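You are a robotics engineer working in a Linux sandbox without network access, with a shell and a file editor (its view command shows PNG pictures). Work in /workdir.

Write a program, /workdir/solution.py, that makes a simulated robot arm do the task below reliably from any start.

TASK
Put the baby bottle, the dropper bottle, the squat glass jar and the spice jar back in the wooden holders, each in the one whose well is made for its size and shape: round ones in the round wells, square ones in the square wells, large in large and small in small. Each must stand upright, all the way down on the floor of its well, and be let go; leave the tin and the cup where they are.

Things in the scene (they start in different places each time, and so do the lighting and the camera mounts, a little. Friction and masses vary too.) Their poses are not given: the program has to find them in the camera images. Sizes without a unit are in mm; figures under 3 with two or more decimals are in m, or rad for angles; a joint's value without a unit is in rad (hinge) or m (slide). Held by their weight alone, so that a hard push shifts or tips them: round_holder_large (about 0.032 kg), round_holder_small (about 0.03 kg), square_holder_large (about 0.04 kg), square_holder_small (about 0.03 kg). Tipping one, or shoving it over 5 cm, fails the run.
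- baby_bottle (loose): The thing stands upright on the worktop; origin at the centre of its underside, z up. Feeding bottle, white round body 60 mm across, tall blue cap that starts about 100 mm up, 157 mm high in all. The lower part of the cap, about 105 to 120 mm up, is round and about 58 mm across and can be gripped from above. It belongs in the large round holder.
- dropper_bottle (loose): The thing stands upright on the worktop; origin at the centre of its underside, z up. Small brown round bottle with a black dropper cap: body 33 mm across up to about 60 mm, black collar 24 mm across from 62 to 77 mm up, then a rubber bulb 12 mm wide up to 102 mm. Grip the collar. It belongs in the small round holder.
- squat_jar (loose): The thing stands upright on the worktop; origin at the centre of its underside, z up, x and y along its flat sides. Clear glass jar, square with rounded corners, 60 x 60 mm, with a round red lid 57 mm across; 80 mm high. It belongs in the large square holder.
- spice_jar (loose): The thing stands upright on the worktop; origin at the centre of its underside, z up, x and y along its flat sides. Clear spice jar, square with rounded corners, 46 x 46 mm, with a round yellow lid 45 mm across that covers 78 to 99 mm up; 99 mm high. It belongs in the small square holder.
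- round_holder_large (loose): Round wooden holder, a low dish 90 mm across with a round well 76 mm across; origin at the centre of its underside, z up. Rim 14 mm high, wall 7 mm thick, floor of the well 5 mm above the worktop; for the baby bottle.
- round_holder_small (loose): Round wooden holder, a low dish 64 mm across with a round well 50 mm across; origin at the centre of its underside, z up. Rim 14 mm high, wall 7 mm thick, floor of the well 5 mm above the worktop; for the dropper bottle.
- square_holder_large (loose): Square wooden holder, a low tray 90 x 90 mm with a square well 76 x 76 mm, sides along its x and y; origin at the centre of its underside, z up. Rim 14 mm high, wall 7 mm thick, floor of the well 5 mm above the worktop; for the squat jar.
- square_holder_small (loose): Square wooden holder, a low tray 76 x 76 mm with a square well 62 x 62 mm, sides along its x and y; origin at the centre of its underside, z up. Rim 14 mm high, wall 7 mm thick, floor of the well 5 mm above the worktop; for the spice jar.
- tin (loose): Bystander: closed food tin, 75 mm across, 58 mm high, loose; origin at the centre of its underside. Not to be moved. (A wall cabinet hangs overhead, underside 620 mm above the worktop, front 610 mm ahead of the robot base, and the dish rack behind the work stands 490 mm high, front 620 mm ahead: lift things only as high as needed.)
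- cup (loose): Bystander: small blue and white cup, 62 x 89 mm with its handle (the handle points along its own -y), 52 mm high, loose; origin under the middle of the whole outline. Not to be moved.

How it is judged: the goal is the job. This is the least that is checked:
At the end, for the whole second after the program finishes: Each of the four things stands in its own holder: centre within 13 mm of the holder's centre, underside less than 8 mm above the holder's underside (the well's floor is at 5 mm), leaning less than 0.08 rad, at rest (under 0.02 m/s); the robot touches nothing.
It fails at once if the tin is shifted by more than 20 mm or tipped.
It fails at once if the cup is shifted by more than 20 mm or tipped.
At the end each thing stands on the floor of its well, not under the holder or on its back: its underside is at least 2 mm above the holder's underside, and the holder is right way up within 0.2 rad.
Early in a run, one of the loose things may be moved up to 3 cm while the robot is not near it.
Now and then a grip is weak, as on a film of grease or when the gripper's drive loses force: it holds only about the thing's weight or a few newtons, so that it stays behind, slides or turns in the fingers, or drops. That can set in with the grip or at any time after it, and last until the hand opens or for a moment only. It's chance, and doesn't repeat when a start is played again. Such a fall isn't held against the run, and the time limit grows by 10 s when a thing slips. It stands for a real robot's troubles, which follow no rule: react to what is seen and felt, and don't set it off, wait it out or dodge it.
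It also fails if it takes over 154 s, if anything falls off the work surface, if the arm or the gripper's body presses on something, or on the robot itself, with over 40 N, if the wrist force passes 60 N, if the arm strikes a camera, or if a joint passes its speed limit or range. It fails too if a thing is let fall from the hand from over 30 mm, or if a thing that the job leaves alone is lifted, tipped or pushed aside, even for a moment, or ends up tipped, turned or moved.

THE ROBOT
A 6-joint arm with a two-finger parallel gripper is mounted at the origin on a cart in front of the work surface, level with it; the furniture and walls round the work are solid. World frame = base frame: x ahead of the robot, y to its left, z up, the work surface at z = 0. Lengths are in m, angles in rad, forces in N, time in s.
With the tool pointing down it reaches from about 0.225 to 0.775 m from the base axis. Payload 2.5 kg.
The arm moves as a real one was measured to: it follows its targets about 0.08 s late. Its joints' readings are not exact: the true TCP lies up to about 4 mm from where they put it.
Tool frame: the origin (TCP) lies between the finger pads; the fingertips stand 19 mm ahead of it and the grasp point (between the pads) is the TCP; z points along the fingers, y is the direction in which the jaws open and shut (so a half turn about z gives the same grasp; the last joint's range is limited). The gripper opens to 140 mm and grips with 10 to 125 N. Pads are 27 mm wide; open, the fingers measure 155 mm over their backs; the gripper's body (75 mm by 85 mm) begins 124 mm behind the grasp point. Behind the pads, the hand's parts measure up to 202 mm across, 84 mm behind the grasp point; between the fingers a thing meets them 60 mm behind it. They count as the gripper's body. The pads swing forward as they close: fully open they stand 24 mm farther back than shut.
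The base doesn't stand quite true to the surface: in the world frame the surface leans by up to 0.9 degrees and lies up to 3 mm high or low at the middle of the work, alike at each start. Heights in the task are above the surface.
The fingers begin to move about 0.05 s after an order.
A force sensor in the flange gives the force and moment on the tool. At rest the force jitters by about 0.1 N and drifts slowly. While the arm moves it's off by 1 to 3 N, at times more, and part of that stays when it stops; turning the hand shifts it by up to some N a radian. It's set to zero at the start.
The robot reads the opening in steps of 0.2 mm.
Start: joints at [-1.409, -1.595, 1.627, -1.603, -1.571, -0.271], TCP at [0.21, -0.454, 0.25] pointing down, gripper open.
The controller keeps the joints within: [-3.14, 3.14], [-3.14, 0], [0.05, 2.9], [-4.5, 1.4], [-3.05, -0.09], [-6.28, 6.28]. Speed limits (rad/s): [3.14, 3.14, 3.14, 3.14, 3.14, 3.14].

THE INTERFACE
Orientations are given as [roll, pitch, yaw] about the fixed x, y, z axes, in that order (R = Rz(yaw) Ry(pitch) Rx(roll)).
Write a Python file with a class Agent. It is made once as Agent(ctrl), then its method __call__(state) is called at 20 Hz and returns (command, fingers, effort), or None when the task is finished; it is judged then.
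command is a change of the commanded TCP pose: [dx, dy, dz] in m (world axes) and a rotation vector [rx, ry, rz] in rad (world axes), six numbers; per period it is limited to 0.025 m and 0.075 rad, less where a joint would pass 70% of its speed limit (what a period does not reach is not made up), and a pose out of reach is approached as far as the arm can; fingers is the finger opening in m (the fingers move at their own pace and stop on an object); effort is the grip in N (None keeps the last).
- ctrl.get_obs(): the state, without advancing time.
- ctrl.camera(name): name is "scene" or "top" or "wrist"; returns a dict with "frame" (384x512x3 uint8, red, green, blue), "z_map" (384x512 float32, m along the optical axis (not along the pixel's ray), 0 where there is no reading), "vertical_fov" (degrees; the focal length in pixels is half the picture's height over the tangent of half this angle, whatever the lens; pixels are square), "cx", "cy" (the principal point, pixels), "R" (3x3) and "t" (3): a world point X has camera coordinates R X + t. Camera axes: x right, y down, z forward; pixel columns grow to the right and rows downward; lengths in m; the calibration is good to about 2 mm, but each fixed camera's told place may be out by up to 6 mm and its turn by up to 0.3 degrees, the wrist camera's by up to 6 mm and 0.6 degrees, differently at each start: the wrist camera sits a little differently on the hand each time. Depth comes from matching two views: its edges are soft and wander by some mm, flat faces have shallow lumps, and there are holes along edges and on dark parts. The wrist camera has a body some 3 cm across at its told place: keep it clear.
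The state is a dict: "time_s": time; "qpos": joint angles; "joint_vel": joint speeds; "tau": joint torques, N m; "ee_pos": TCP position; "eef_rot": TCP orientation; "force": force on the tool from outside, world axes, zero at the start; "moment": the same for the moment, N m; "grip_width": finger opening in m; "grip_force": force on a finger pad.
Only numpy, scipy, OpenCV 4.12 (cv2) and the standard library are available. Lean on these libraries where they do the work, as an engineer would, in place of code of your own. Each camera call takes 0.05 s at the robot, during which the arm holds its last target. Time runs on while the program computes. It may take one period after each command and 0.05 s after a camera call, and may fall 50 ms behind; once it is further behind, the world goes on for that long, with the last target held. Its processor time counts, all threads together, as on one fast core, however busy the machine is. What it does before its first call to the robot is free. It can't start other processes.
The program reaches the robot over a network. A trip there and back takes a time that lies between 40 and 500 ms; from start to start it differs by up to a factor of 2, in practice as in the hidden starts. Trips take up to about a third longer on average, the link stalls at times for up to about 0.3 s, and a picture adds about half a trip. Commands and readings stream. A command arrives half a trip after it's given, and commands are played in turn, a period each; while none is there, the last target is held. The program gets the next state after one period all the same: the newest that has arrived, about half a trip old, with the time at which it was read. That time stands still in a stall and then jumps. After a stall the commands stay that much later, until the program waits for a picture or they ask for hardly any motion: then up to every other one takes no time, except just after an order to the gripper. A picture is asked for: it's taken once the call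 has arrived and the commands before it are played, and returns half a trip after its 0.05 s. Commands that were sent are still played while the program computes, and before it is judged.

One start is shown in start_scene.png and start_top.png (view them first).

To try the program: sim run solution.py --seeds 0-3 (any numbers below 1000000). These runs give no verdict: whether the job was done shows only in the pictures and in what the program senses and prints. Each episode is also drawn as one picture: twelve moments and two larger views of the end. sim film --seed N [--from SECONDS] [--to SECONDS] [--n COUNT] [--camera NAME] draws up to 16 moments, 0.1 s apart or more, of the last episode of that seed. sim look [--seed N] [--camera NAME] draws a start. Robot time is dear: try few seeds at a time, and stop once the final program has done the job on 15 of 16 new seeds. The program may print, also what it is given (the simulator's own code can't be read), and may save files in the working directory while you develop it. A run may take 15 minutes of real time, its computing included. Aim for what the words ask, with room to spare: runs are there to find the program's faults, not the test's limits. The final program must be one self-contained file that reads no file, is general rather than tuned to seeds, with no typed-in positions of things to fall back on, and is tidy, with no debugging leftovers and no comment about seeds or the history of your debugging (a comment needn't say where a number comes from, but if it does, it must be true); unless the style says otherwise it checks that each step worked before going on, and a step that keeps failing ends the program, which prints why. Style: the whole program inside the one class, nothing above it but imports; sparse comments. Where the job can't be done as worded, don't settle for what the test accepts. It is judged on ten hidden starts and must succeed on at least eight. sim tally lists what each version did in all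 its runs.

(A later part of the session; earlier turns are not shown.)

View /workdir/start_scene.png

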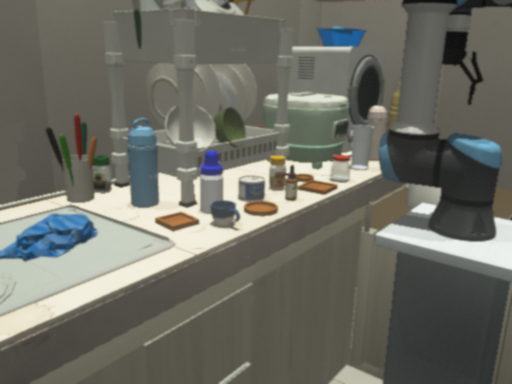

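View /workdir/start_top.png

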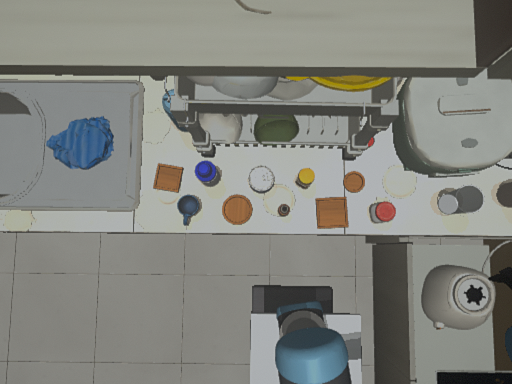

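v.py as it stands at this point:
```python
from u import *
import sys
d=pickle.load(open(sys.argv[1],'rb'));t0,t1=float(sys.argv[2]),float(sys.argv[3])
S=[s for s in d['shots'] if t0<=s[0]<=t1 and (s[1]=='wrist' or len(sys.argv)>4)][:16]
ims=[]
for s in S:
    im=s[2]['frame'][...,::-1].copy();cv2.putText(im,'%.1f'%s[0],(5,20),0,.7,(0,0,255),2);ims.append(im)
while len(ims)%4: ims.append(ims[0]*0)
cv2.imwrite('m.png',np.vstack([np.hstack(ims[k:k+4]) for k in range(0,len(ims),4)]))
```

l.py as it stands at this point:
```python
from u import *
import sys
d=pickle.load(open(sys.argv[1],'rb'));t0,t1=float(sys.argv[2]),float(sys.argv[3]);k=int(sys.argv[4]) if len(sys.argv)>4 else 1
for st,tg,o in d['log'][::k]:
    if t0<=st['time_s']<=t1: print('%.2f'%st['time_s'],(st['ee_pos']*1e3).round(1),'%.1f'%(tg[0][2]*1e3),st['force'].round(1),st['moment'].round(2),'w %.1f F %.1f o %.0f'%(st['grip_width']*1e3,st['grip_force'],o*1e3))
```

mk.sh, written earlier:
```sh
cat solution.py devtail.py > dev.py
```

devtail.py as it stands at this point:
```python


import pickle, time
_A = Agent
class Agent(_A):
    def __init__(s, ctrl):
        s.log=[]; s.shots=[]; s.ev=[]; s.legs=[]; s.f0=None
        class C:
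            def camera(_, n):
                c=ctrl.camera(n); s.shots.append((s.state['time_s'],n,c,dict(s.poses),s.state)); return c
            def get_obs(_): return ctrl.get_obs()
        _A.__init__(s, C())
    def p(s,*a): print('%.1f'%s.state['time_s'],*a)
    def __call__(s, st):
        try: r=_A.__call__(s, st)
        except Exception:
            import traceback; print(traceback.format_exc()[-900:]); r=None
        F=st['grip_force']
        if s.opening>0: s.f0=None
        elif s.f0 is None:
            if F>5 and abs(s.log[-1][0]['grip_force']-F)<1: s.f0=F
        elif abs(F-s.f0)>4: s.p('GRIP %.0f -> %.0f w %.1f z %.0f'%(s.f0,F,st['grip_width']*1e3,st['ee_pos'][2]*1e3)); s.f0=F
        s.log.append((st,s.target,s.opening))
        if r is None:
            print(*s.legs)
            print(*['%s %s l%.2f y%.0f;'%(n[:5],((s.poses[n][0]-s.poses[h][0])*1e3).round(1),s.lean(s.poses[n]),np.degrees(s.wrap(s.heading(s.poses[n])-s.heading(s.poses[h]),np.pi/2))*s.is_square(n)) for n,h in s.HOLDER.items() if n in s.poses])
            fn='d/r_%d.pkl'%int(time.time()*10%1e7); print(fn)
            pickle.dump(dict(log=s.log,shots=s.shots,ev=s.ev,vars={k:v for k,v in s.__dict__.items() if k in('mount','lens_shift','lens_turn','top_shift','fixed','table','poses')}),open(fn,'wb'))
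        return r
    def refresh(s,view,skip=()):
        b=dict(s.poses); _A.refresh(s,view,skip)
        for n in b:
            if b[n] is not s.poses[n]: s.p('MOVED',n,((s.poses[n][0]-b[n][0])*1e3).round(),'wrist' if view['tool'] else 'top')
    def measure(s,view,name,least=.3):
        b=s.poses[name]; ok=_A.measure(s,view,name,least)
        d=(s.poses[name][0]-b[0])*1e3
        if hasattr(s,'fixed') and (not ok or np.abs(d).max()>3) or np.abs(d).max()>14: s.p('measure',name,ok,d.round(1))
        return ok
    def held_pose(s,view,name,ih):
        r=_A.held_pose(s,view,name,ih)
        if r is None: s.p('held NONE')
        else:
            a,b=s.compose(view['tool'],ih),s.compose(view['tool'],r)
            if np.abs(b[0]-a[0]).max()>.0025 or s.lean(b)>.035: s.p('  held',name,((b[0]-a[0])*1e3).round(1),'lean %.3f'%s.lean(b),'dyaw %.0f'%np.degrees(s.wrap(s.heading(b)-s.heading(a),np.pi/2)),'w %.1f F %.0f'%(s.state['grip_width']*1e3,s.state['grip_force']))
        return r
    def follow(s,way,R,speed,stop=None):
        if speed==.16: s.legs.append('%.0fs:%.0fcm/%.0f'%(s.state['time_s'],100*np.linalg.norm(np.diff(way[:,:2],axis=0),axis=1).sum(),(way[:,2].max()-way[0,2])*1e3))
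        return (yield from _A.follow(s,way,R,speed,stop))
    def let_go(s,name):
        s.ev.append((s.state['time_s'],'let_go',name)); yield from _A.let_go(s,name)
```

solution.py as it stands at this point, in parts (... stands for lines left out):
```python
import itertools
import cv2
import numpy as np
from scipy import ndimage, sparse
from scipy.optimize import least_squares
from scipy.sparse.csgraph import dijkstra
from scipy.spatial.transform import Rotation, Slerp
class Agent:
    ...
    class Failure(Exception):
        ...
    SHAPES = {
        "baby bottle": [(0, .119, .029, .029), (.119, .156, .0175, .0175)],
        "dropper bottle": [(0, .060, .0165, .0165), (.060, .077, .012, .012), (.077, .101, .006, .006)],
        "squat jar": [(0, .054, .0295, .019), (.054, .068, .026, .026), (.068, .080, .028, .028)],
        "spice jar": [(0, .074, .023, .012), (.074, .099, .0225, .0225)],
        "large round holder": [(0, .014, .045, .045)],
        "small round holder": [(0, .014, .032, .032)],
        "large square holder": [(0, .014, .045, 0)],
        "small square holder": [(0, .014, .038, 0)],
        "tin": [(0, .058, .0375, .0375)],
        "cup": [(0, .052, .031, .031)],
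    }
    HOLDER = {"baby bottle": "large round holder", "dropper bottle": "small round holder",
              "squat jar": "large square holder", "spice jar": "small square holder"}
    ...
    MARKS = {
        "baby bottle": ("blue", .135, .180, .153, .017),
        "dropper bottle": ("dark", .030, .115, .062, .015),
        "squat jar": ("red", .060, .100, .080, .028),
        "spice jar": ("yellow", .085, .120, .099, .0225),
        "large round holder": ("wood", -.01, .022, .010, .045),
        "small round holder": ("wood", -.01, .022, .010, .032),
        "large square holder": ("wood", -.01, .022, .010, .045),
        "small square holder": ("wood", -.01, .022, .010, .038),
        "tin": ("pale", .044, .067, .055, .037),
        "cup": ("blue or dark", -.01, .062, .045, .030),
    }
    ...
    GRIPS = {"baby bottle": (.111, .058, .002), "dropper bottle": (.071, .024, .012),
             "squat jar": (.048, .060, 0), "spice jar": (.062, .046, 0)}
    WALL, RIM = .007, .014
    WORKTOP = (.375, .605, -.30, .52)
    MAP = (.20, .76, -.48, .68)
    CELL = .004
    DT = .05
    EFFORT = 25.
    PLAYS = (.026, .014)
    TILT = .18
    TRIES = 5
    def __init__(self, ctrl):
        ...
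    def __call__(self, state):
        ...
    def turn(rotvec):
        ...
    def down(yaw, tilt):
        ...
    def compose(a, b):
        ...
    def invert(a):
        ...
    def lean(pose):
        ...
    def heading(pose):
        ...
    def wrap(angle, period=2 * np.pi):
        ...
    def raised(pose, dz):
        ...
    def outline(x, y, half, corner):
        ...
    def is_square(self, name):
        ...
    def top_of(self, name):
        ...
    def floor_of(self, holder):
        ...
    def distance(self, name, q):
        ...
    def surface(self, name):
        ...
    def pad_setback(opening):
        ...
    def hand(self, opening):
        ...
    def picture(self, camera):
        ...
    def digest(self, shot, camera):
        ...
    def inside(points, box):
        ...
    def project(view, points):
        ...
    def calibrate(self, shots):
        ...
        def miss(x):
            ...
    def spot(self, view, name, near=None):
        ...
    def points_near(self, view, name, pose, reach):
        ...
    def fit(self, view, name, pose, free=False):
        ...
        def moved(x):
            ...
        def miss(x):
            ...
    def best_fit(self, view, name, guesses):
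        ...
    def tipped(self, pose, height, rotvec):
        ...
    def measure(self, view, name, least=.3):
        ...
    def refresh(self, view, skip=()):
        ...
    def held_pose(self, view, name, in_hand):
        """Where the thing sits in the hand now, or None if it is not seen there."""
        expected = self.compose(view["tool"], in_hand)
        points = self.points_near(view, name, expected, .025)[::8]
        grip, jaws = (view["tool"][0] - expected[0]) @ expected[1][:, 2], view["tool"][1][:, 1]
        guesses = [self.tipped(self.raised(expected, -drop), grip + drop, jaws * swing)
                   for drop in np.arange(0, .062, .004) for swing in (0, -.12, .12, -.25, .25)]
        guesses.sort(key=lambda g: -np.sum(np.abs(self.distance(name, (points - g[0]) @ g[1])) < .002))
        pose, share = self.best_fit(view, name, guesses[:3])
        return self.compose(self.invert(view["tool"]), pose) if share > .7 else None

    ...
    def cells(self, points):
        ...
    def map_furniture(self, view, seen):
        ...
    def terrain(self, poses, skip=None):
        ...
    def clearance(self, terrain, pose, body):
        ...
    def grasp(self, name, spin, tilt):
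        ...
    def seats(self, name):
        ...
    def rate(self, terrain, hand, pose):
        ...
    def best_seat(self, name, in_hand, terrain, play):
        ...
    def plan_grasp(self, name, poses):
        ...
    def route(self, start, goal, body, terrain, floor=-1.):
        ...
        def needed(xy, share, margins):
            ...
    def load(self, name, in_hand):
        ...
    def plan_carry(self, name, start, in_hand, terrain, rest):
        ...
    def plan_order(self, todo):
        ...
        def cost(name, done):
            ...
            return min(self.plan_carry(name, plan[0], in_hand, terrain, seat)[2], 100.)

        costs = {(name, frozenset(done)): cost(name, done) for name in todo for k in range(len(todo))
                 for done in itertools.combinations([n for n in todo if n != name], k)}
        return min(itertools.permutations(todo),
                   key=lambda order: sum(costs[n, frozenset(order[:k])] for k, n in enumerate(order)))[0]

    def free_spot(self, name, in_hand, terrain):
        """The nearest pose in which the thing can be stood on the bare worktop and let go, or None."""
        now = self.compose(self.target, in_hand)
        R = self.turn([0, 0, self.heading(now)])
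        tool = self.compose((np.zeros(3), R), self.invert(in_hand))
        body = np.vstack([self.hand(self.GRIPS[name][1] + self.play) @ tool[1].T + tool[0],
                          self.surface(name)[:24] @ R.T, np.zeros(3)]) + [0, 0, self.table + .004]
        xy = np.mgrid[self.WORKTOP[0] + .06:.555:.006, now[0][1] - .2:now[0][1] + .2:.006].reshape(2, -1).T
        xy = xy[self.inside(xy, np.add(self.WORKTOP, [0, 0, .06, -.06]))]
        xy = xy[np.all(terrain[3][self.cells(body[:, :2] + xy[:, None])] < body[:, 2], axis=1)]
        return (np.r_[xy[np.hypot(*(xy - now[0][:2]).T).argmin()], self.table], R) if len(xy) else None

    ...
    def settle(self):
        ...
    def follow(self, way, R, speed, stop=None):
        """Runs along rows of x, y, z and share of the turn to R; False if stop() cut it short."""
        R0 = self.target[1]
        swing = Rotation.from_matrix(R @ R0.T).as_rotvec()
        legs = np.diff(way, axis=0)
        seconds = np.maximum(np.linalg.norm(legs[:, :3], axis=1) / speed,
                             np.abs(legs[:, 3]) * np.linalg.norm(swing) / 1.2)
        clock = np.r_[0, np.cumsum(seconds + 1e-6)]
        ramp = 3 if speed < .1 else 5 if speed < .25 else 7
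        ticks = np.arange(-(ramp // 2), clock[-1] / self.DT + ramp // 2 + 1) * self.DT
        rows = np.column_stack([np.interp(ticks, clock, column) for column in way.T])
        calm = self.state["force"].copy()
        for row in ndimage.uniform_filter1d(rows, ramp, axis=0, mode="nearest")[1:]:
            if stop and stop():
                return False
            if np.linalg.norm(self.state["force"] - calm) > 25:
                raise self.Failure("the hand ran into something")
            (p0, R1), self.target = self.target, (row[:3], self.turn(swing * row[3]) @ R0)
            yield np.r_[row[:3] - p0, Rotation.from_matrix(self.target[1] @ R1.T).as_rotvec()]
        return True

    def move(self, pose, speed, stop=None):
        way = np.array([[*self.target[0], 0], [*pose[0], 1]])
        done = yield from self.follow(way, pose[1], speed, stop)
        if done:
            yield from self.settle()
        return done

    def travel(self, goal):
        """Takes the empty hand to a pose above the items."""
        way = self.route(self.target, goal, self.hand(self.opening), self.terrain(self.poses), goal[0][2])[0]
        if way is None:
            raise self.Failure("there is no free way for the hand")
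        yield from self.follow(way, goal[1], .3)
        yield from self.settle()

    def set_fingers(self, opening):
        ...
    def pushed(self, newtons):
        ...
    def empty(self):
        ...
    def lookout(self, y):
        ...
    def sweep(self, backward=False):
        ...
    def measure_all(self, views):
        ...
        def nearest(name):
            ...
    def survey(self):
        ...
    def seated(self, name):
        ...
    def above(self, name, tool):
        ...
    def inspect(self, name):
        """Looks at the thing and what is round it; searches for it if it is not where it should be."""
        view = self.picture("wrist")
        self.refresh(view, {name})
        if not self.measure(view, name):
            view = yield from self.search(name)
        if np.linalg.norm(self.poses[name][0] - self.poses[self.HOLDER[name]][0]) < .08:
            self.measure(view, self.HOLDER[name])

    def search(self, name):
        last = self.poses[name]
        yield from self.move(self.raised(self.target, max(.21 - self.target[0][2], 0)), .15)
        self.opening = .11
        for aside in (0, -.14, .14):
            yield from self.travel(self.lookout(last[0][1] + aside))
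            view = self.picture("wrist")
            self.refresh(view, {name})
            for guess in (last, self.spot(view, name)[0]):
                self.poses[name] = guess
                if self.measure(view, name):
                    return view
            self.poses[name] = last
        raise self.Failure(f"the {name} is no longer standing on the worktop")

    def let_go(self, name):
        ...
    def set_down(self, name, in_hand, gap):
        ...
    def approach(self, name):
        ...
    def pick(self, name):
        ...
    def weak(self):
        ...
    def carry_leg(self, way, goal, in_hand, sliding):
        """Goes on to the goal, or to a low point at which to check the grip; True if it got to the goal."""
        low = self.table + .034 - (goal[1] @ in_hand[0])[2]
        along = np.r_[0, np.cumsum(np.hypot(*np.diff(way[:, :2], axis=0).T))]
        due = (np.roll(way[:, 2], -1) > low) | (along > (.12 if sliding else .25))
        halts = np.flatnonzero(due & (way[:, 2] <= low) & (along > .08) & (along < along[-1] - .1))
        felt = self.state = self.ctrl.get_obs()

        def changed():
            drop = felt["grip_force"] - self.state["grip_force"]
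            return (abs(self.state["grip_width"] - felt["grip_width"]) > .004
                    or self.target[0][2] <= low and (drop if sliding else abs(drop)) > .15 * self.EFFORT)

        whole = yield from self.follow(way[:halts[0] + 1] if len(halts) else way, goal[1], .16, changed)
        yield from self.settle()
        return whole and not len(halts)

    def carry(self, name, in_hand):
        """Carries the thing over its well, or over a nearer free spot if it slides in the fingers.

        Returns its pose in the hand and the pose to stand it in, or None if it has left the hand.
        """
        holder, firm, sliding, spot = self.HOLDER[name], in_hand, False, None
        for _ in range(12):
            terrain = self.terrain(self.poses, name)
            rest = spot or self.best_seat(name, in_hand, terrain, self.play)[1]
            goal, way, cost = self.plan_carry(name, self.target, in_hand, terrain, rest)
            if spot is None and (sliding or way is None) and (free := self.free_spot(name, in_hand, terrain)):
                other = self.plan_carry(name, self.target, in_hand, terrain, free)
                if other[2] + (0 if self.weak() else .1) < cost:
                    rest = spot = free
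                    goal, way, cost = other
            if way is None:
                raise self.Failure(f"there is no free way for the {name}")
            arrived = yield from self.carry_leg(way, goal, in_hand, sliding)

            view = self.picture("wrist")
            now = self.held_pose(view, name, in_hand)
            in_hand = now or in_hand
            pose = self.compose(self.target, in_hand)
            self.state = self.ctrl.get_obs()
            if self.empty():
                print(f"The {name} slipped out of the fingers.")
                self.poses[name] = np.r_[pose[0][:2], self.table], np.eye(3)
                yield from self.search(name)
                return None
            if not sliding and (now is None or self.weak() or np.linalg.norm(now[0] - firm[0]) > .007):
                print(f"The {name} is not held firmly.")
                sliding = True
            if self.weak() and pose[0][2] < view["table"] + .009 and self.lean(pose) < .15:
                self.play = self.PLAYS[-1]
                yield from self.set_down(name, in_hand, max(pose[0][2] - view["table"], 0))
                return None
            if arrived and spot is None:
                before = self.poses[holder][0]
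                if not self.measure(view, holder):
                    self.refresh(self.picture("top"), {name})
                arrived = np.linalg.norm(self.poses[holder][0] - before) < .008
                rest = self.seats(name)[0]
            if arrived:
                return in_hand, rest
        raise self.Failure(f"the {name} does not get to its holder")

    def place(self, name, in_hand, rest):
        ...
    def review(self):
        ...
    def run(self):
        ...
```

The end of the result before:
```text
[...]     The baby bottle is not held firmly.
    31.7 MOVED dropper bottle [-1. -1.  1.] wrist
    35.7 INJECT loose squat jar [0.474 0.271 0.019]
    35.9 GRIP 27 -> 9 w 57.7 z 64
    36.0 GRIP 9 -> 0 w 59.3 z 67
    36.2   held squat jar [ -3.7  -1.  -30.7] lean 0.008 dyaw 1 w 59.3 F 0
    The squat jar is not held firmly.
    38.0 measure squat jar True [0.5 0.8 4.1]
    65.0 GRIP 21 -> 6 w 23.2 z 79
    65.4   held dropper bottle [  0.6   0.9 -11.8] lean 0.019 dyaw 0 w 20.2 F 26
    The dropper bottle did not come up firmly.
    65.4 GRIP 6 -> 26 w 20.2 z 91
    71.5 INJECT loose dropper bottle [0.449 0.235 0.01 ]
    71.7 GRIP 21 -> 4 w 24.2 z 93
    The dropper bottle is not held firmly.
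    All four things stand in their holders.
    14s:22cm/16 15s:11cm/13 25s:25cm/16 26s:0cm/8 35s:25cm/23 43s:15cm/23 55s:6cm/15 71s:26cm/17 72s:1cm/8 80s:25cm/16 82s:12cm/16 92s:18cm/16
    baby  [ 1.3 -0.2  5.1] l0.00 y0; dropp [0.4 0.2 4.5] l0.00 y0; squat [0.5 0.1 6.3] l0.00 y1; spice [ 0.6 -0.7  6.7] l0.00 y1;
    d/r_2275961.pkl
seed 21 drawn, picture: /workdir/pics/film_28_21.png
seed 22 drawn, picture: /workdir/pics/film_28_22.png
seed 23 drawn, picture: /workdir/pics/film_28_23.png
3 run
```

```bash
cd /workdir; python3 - <<'E'
exec(open('edlib.py').read())
rep('''        return self.compose(self.invert(view["tool"]), pose) if share > .7 else None
''','''        p, R = self.compose(self.invert(view["tool"]), pose)
        pads = np.array([[x, 0, z] for x in (-.0135, 0, .0135) for z in (.019, 0, -.019)])
        between = self.distance(name, (pads - p) @ R).min() < .002
        return (p, R) if share > .7 and between and self.lean(pose) < .5 else None
''')
rep('''        ramp = 3 if speed < .1 else 5 if speed < .25 else 7
''','''        ramp = 3 + 2 * int(np.digitize(np.max(speed), (.1, .25)))
''')
between("        whole = yield from self.follow(way[:halts","        yield from self.settle()\n        return whole",'''        way = way[:halts[0] + 1] if len(halts) else way
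        whole = yield from self.follow(way, goal[1], np.where(way[1:, 2] > low, .18, .11), changed)
''')
rep('''        low = self.table + .034 - (goal[1] @ in_hand[0])[2]''','''        low = self.table + .036 - (goal[1] @ in_hand[0])[2]''')
between("        Returns its pose in the hand and the pose","            view = self.picture(\"wrist\")\n            now",'''        Returns its pose in the hand and the pose to stand it in, or None if it is no longer held.
        """
        holder, firm, sliding, spot = self.HOLDER[name], in_hand, False, None
        for _ in range(12):
            terrain = self.terrain(self.poses, name)
            sagged = in_hand[0] - in_hand[1][:, 2] * .010 * self.weak(), in_hand[1]
            rest = spot or self.best_seat(name, in_hand, terrain, self.play)[1]
            goal, way, cost = self.plan_carry(name, self.target, sagged, terrain, rest)
            if spot is None and (sliding or way is None) and (free := self.free_spot(name, in_hand, terrain)):
                other = self.plan_carry(name, self.target, sagged, terrain, free)
                if other[2] + (0 if self.weak() else .1) < cost:
                    rest = spot = free
                    goal, way, cost = other
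            if way is None:
                raise self.Failure(f"there is no free way for the {name}")
            arrived = yield from self.carry_leg(way, goal, sagged, sliding)

''')
between("            if self.weak() and pose[0][2] <","            if arrived and spot is None",'''            # Carried on from this low, a sliding thing would be dragged into the holders.
            height = pose[0][2] - view["table"]
            if self.weak() and (height < .040 and now is None or height < self.RIM + .003 and not arrived):
                self.play = self.PLAYS[-1]
                yield from self.set_down(name, in_hand, max(height, 0))
                return None
''')
save()
s=open('devtail.py').read().replace("if speed==.16:","if np.ndim(speed):").replace("s.shots.append((s.state['time_s'],n,c,","s.shots.append((s.state['time_s'],n,dict(c,z_map=np.uint16(c['z_map']*2e4)),").replace("shots=s.shots,","shots=s.shots[:2]+[x for x in s.shots[2:] if x[1]=='wrist'][:44],")
open('devtail.py','w').write(s)
E
rm d/r_2273* d/r_2274* d/r_2275*
sh mk.sh; cat dev.py inj.py > devinj.py; sim run devinj.py --seeds 21-23 | grep -v "printed:" | sed 's/peaks (.*limit)://'
```

```text
seed 21: ran (22.28 s, 1.92 s of it while the program computed)
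   {'wrist_N': 4.46, 'joint_speed': 0.54}
    6.9 measure spice jar True [20.8 -8.7 -7.7]
    14.1 INJECT loose baby bottle [ 0.449 -0.008  0.024]
    14.3 GRIP 25 -> 0 w 57.7 z 135
    14.5   held baby bottle [ -2.    9.7 -10.5] lean 0.086 dyaw -0 w 58.0 F 0
    The baby bottle is not held firmly.
    16.7 measure baby bottle False [0. 0. 0.]
    17.9 measure baby bottle False [0. 0. 0.]
    17.9 measure baby bottle False [0. 0. 0.]
    19.1 measure baby bottle False [0. 0. 0.]
    19.1 measure baby bottle False [0. 0. 0.]
    20.7 measure large square holder True [-5.  29.6  0.3]
    20.7 MOVED large square holder [-5. 30.  0.] wrist
    20.7 measure baby bottle False [0. 0. 0.]
    20.7 measure baby bottle False [0. 0. 0.]
    Stopped: the baby bottle is no longer standing on the worktop
    13s:24cm/16
    baby  [-87.6 121.4   1.1] l0.09 y-0; dropp [ 84.1 618.5  -3.6] l0.00 y-0; squat [  83.4 -233.5    0.3] l0.00 y11; spice [115.9 338.1  -2. ] l0.00 y20;
    d/r_2276908.pkl
seed 22: ran (26.02 s, 1.52 s of it while the program computed)
   {'wrist_N': 2.56, 'joint_speed': 0.54}
    7.6 MOVED baby bottle [-12.  16.   0.] top
    15.4 INJECT loose spice jar [0.521 0.089 0.024]
    15.6 GRIP 25 -> 0 w 46.7 z 84
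    15.8   held spice jar [  4.3   1.8 -12.9] lean 0.112 dyaw 7 w 47.2 F 0
    The spice jar is not held firmly.
    19.8 measure spice jar False [0. 0. 0.]
    21.7 measure spice jar False [0. 0. 0.]
    21.7 measure spice jar False [0. 0. 0.]
    22.9 measure spice jar False [0. 0. 0.]
    22.9 measure spice jar False [0. 0. 0.]
    24.5 measure spice jar False [0. 0. 0.]
    24.5 measure spice jar False [0. 0. 0.]
    Stopped: the spice jar is no longer standing on the worktop
    14s:25cm/14
    baby  [  75.4 -335.     2.4] l0.00 y-0; dropp [ -97.2 -200.4    0.6] l0.00 y-0; squat [ 88.5 498.1  -2.8] l0.00 y-23; spice [  72.2 -233.8   -3.1] l0.11 y13;
    d/r_2276937.pkl
seed 23: ran (95.81 s, 5.17 s of it while the program computed)
   {'wrist_N': 10.66, 'joint_speed': 0.54}
    15.1 INJECT loose spice jar [0.496 0.07  0.025]
    15.3 GRIP 25 -> 0 w 46.2 z 85
    15.5   held spice jar [  0.5  -0.6 -12.9] lean 0.011 dyaw 5 w 47.2 F 0
    The spice jar is not held firmly.
    18.7 measure spice jar True [ 0.   0.6 17.9]
    35.5 INJECT weak baby bottle [0.54  0.205 0.01 ]
    35.6 GRIP 26 -> 8 w 55.7 z 121
    The baby bottle is not held firmly.
    54.3 INJECT loose dropper bottle [0.489 0.303 0.011]
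    54.5 GRIP 21 -> 7 w 23.7 z 94
    The dropper bottle is not held firmly.
    75.3 INJECT loose squat jar [0.47  0.237 0.01 ]
    75.5 GRIP 27 -> 0 w 58.4 z 55
    75.8   held squat jar [ -4.7  -0.3 -13.6] lean 0.008 dyaw 4 w 59.3 F 0
    The squat jar is not held firmly.
    77.8 measure squat jar True [0.6 0.7 4.1]
    All four things stand in their holders.
    14s:22cm/16 24s:13cm/2 35s:25cm/16 43s:17cm/16 54s:25cm/3 61s:20cm/22 64s:24cm/32 75s:25cm/15 82s:19cm/15
    baby  [ 1.  -0.6  5.1] l0.00 y0; dropp [ 0.4 -0.5  4.4] l0.00 y-0; squat [0.2 0.5 6.4] l0.00 y-0; spice [ 0.  -0.6  6.7] l0.00 y3;
    d/r_2277835.pkl
seed 21 drawn, picture: /workdir/pics/film_31_21.png
seed 22 drawn, picture: /workdir/pics/film_31_22.png
seed 23 drawn, picture: /workdir/pics/film_31_23.png
3 run
```

```bash
cd /workdir; python3 v.py d/r_2276908.pkl 12 22; cp m.png m1.png; python3 v.py d/r_2276937.pkl 13 25; python3 -c "
import cv2,numpy as np
cv2.imwrite('m.png',np.vstack([cv2.imread('m1.png'),cv2.imread('m.png')]))"
```

View /workdir/m.png

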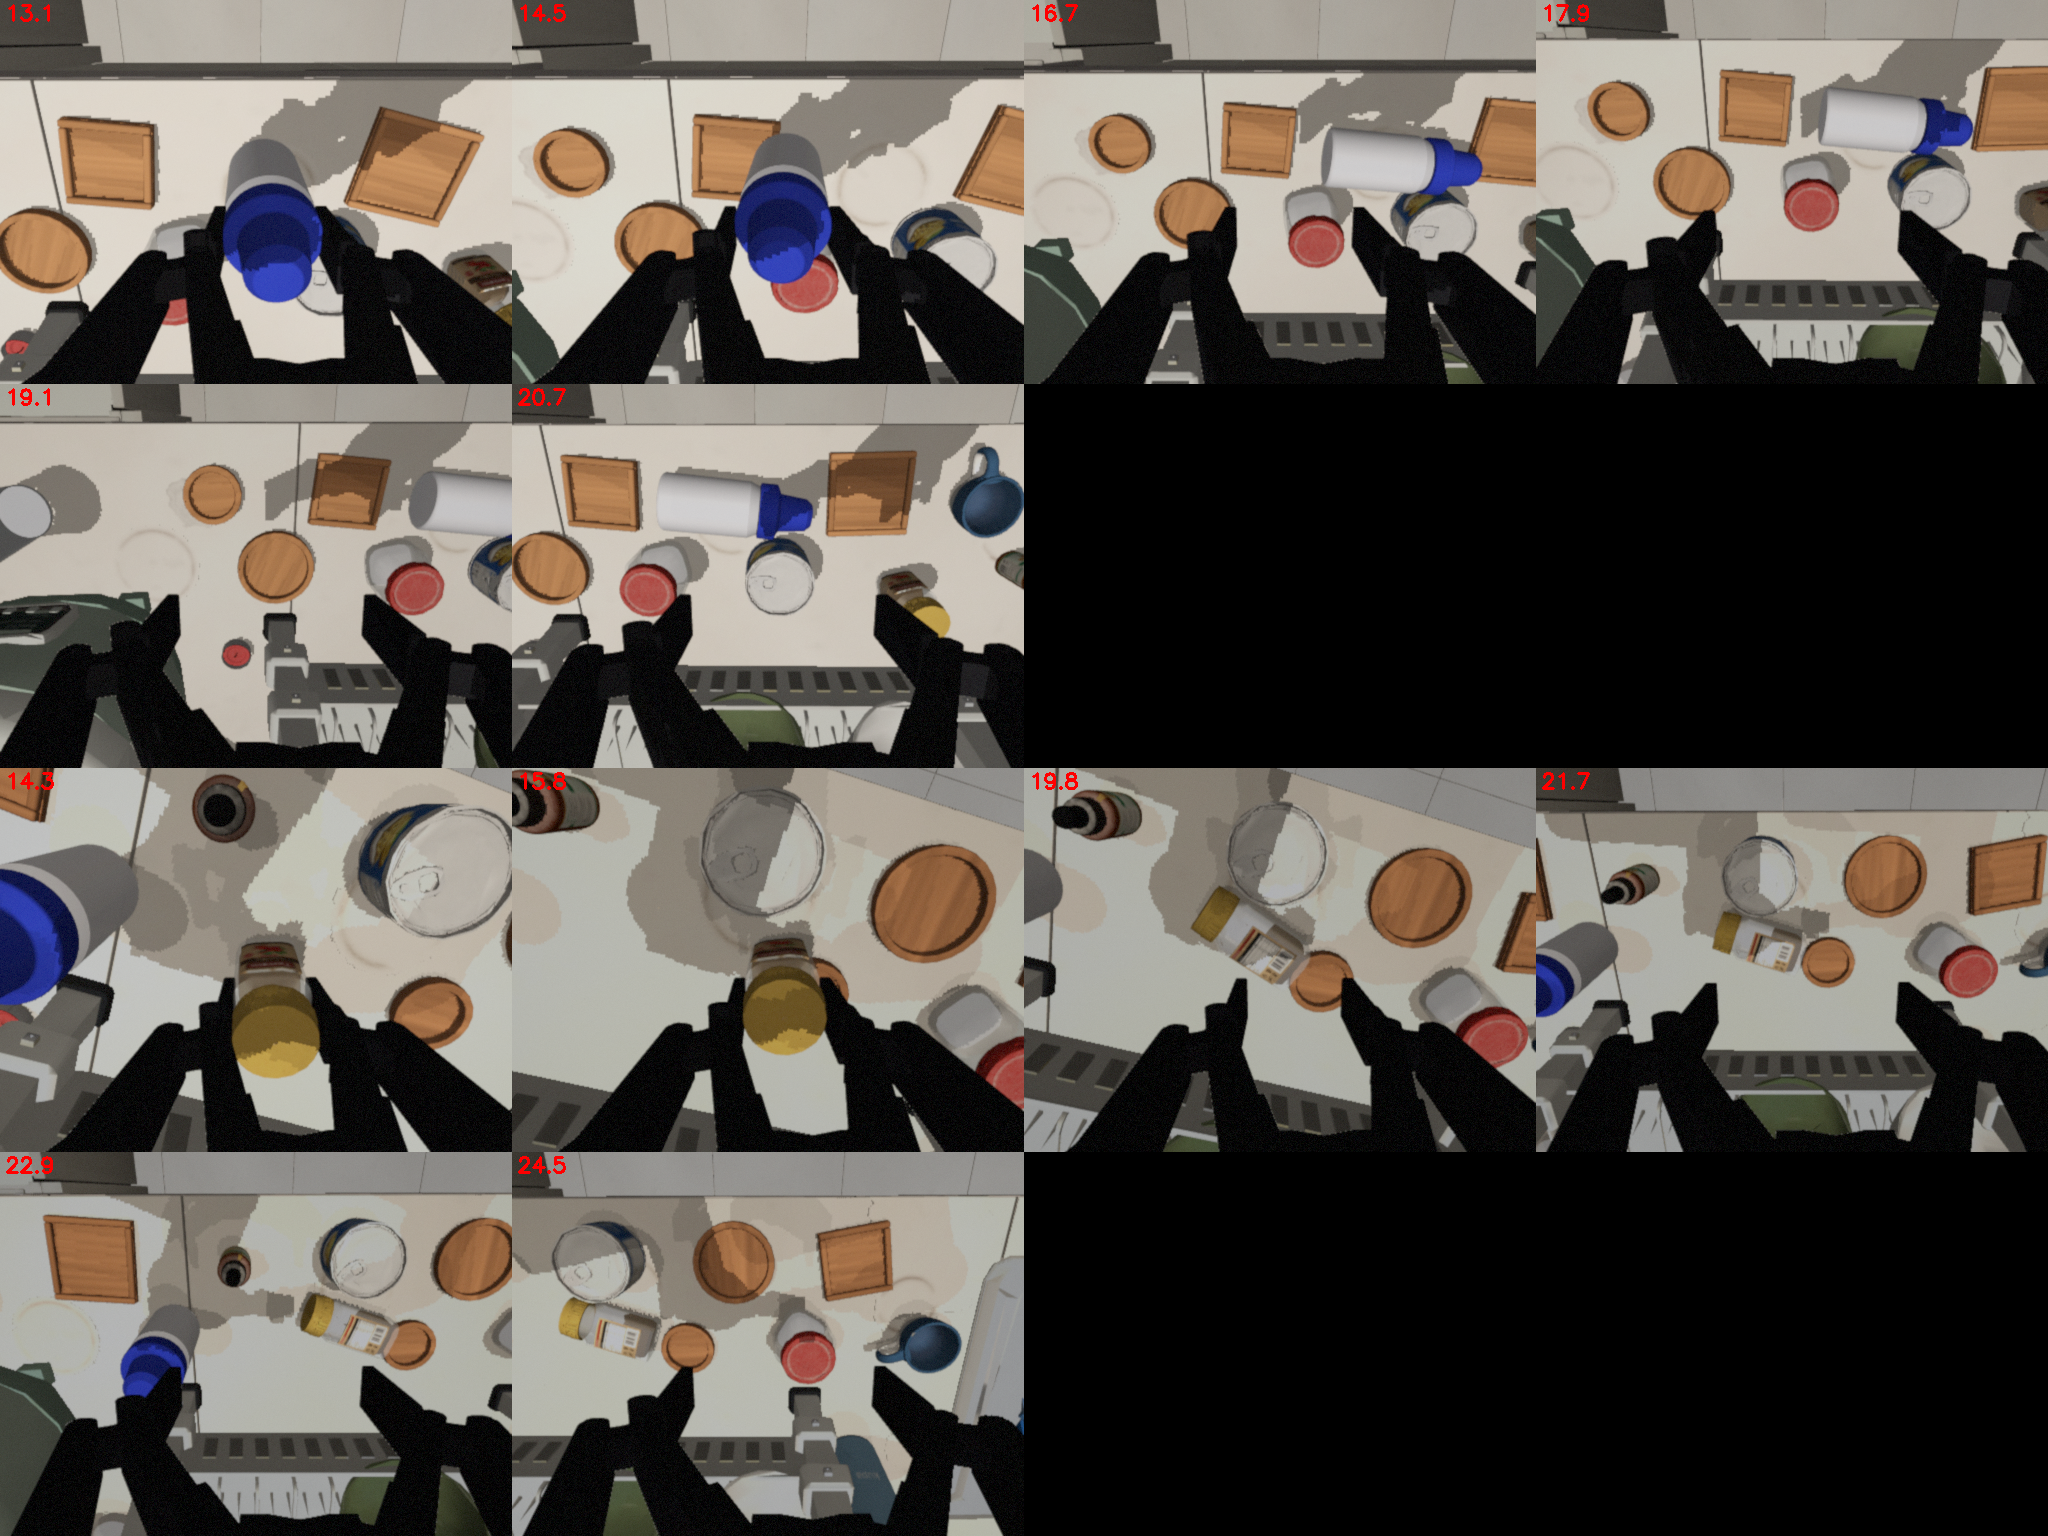

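```bash
cd /workdir; python3 - <<'E'
exec(open('edlib.py').read())
rep("def free_spot(self, name, in_hand, terrain):","def free_spot(self, name, in_hand, heights):")
rep("np.all(terrain[3][self.cells(body","np.all(heights[self.cells(body")
rep("self.free_spot(name, in_hand, terrain))","self.free_spot(name, in_hand, terrain[3]))")
rep('''                self.play = self.PLAYS[-1]
                yield from self.set_down(name, in_hand, max(height, 0))
''','''                yield from self.abandon(name, in_hand, height, terrain)
''')
rep('''    def carry(self, name''','''    def abandon(self, name, in_hand, height, terrain):
        """Stands a sliding thing down right here, first easing it off any rim, on which it would tip."""
        self.play = self.PLAYS[-1]
        if height > .009:
            p, R = self.compose(self.target, in_hand)
            middle = p + R[:, 2] * self.GRIPS[name][0]
            base = self.surface(name)[:24] @ R.T
            spots = [self.poses[holder] for holder in self.HOLDER.values()
                     if self.outline(*(base @ self.poses[holder][1]).T[:2], *self.SHAPES[holder][0][2:]).max()
                     < -self.WALL - .002]
            spots.append(self.free_spot(name, in_hand, terrain[1]))
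            shift = min(((spot[0] - middle) * [1, 1, 0] for spot in spots if spot), key=np.linalg.norm)
            if np.linalg.norm(shift) < .06:
                yield from self.move((self.target[0] + shift, self.target[1]), .05)
        yield from self.set_down(name, in_hand, max(height, 0))

    def carry(self, name''')
save()
E
sed -i 's/        self.play = self.PLAYS\[-1\]\n//' solution.py
sh mk.sh; cat dev.py inj.py > devinj.py; sim run devinj.py --seeds 21-22 | grep -v "printed:" | sed 's/peaks (.*limit)://'
```

```text
seed 21: ran (69.44 s, 4.21 s of it while the program computed)
   {'wrist_N': 8.02, 'joint_speed': 0.54}
    6.9 measure spice jar True [20.8 -8.7 -7.7]
    13.8 INJECT loose baby bottle [0.447 0.019 0.024]
    14.0 GRIP 25 -> 0 w 57.7 z 134
    14.2   held baby bottle [ -1.6   4.1 -25.6] lean 0.012 dyaw -0 w 58.0 F 0
    The baby bottle is not held firmly.
    16.0 measure baby bottle True [ 0.7 -1.   3. ]
    32.9 INJECT weak dropper bottle [0.519 0.32  0.016]
    33.0 GRIP 22 -> 8 w 22.5 z 97
    The dropper bottle is not held firmly.
    58.0 INJECT loose spice jar [0.508 0.229 0.023]
    58.2 GRIP 25 -> 0 w 46.9 z 84
    58.4   held spice jar [  6.5   2.  -12.8] lean 0.013 dyaw 1 w 47.2 F 0
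    The spice jar is not held firmly.
    63.4 measure spice jar False [0. 0. 0.]
    65.2 measure spice jar False [0. 0. 0.]
    65.2 measure spice jar False [0. 0. 0.]
    66.3 measure spice jar False [0. 0. 0.]
    66.3 measure spice jar False [0. 0. 0.]
    67.9 measure spice jar False [0. 0. 0.]
    67.9 measure spice jar False [0. 0. 0.]
    Stopped: the spice jar is no longer standing on the worktop
    13s:24cm/16 21s:17cm/16 32s:26cm/16 33s:2cm/76 43s:25cm/15 45s:28cm/15 57s:25cm/15
    baby  [0.8 0.  5. ] l0.00 y-0; dropp [0.4 0.3 4.6] l0.00 y-0; squat [  78.4 -203.9    0.6] l0.00 y27; spice [ 92.6 285.1  -5.4] l0.01 y16;
    d/r_2279433.pkl
seed 22: ran (97.03 s, 5.49 s of it while the program computed)
   {'wrist_N': 10.24, 'joint_speed': 0.54}
    7.6 MOVED baby bottle [-12.  16.   0.] top
    15.1 INJECT loose spice jar [0.535 0.055 0.017]
    15.3 GRIP 25 -> 0 w 46.7 z 78
    15.5   held spice jar [ -2.5  -1.4 -25. ] lean 0.007 dyaw -1 w 47.2 F 0
    The spice jar is not held firmly.
    17.4 measure spice jar True [ 0.5 -0.   4.3]
    32.2 measure baby bottle True [ 1.3 -4.2 -0.3]
    36.6 INJECT weak baby bottle [ 0.524 -0.041  0.01 ]
    36.7 GRIP 25 -> 8 w 55.7 z 121
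    The baby bottle is not held firmly.
    51.9 MOVED baby bottle [ 0. -0. -0.] wrist
    56.9   held squat jar [ 0.1  0.7 -4.8] lean 0.016 dyaw -0 w 56.4 F 31
    58.1 INJECT loose squat jar [0.536 0.077 0.028]
    58.3 GRIP 27 -> 0 w 58.4 z 73
    58.6   held squat jar [  0.5  -0.7 -23.6] lean 0.011 dyaw 6 w 59.1 F 0
    The squat jar is not held firmly.
    60.4 measure squat jar True [0.6 0.5 4.3]
    76.8 INJECT loose dropper bottle [ 0.503 -0.002  0.011]
    77.0 GRIP 22 -> 4 w 24.2 z 93
    77.3   held dropper bottle [-1.9  0.4  0. ] lean 0.036 dyaw 0 w 24.6 F 2
    The dropper bottle is not held firmly.
    All four things stand in their holders.
    14s:25cm/13 22s:29cm/14 36s:26cm/12 44s:28cm/13 55s:25cm/72 57s:25cm/0 65s:30cm/17 76s:23cm/13 84s:14cm/14
    baby  [0.8 0.2 5. ] l0.00 y-0; dropp [0.1 1.1 4.2] l0.00 y-0; squat [0.6 0.4 6.7] l0.00 y-1; spice [0.5 0.1 6.7] l0.00 y-4;
    d/r_2279805.pkl
seed 21 drawn, picture: /workdir/pics/film_33_21.png
seed 22 drawn, picture: /workdir/pics/film_33_22.png
2 run
```

```bash
cd /workdir; python3 v.py d/r_2279433.pkl 56 66; python3 l.py d/r_2279433.pkl 57.8 63 4; sim film --seed 21 --from 58 --to 63 --n 12 --camera wrist
```

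View /workdir/m.png

```text
57.88 [530.6 250.2  83.9] 83.9 [ 0.8 -1.5 -0.1] [-0.09  0.67 -0.03] w 44.6 F 24.8 o 0
58.08 [514.8 235.   83.8] 83.9 [-0.1 -2.  -0.1] [-0.09  0.63 -0.05] w 44.6 F 24.8 o 0
58.27 [499.5 219.7  83.9] 83.9 [-1.3 -3.1  1. ] [-0.21  0.72 -0.09] w 47.2 F 0.0 o 0
58.61 [497.2 217.3  83.9] 83.9 [ 0.5 -2.3  0.9] [-0.01  0.58 -0.04] w 47.2 F 0.1 o 0
58.81 [503.2 218.   83.9] 83.9 [-0.5 -2.1  0.6] [-0.04  0.56 -0.06] w 47.2 F 0.0 o 0
59.01 [513.  219.1  83.9] 83.9 [-0.1 -2.1 -0.4] [-0.05  0.56 -0.05] w 47.2 F 0.0 o 0
59.21 [523.  220.2  83.9] 83.9 [ 0.7 -2.4  0.2] [-0.05  0.57 -0.05] w 47.2 F 0.0 o 0
59.41 [532.9 221.4  83.9] 83.9 [ 0.5 -1.8 -0.4] [-0.05  0.51 -0.05] w 47.2 F 0.0 o 0
59.61 [537.1 221.8  83.8] 83.5 [ 0.2 -1.8  0.5] [-0.06  0.54 -0.05] w 47.2 F 0.0 o 0
59.81 [537.2 221.8  83.1] 80.8 [ 0.4 -2.   0.8] [-0.09  0.51 -0.06] w 47.2 F 0.1 o 0
60.01 [537.1 221.8  80.7] 79.6 [ 0.1 -2.1  1. ] [-0.08  0.52 -0.06] w 47.2 F 0.1 o 0
60.21 [537.1 221.8  79.5] 78.4 [ 0.2 -2.   0.5] [-0.08  0.52 -0.06] w 47.2 F 0.1 o 0
60.41 [537.1 221.8  78.3] 77.2 [ 0.8 -2.6  1.4] [-0.09  0.54 -0.06] w 47.2 F 0.1 o 0
60.61 [537.1 221.8  77.1] 76.0 [ 0.7 -2.4  0.2] [-0.08  0.55 -0.06] w 47.2 F 0.1 o 0
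60.81 [537.1 221.8  75.9] 74.8 [ 0.7 -2.1  0.3] [-0.08  0.55 -0.06] w 47.2 F 0.1 o 0
61.01 [537.1 221.8  74.7] 73.6 [ 0.7 -1.8  0.4] [-0.09  0.54 -0.06] w 47.2 F 0.1 o 0
61.21 [537.1 221.8  73.5] 72.4 [ 0.7 -1.9  0.8] [-0.08  0.54 -0.04] w 47.2 F 0.1 o 0
61.41 [537.1 221.8  72.3] 71.2 [ 1.  -2.   0.5] [-0.09  0.54 -0.06] w 47.2 F 0.1 o 0
61.61 [537.1 221.8  71.1] 70.0 [ 0.7 -2.1  0.5] [-0.08  0.56 -0.05] w 47.2 F 0.1 o 0
61.81 [537.1 221.8  69.9] 68.8 [ 1.1 -2.6  0.5] [-0.08  0.55 -0.07] w 47.2 F 0.1 o 0
62.01 [537.1 221.8  68.7] 67.6 [ 0.7 -2.2  0.8] [-0.09  0.54 -0.05] w 47.2 F 0.1 o 0
62.21 [537.1 221.8  67.5] 66.4 [ 0.6 -2.4  0.8] [-0.09  0.53 -0.06] w 47.2 F 0.1 o 0
62.41 [537.1 221.8  66.3] 66.1 [ 0.3 -2.6  1. ] [-0.07  0.53 -0.08] w 47.2 F 0.0 o 60
62.61 [537.1 221.8  66.1] 75.1 [ 0.7 -2.6  0.3] [-0.11  0.53 -0.08] w 60.0 F 0.1 o 60
62.81 [537.  221.7  77.7] 103.6 [ 1.1 -1.9 -1.1] [-0.14  0.55 -0.08] w 60.0 F 0.2 o 60
picture: /workdir/pics/part_0_21.png
```

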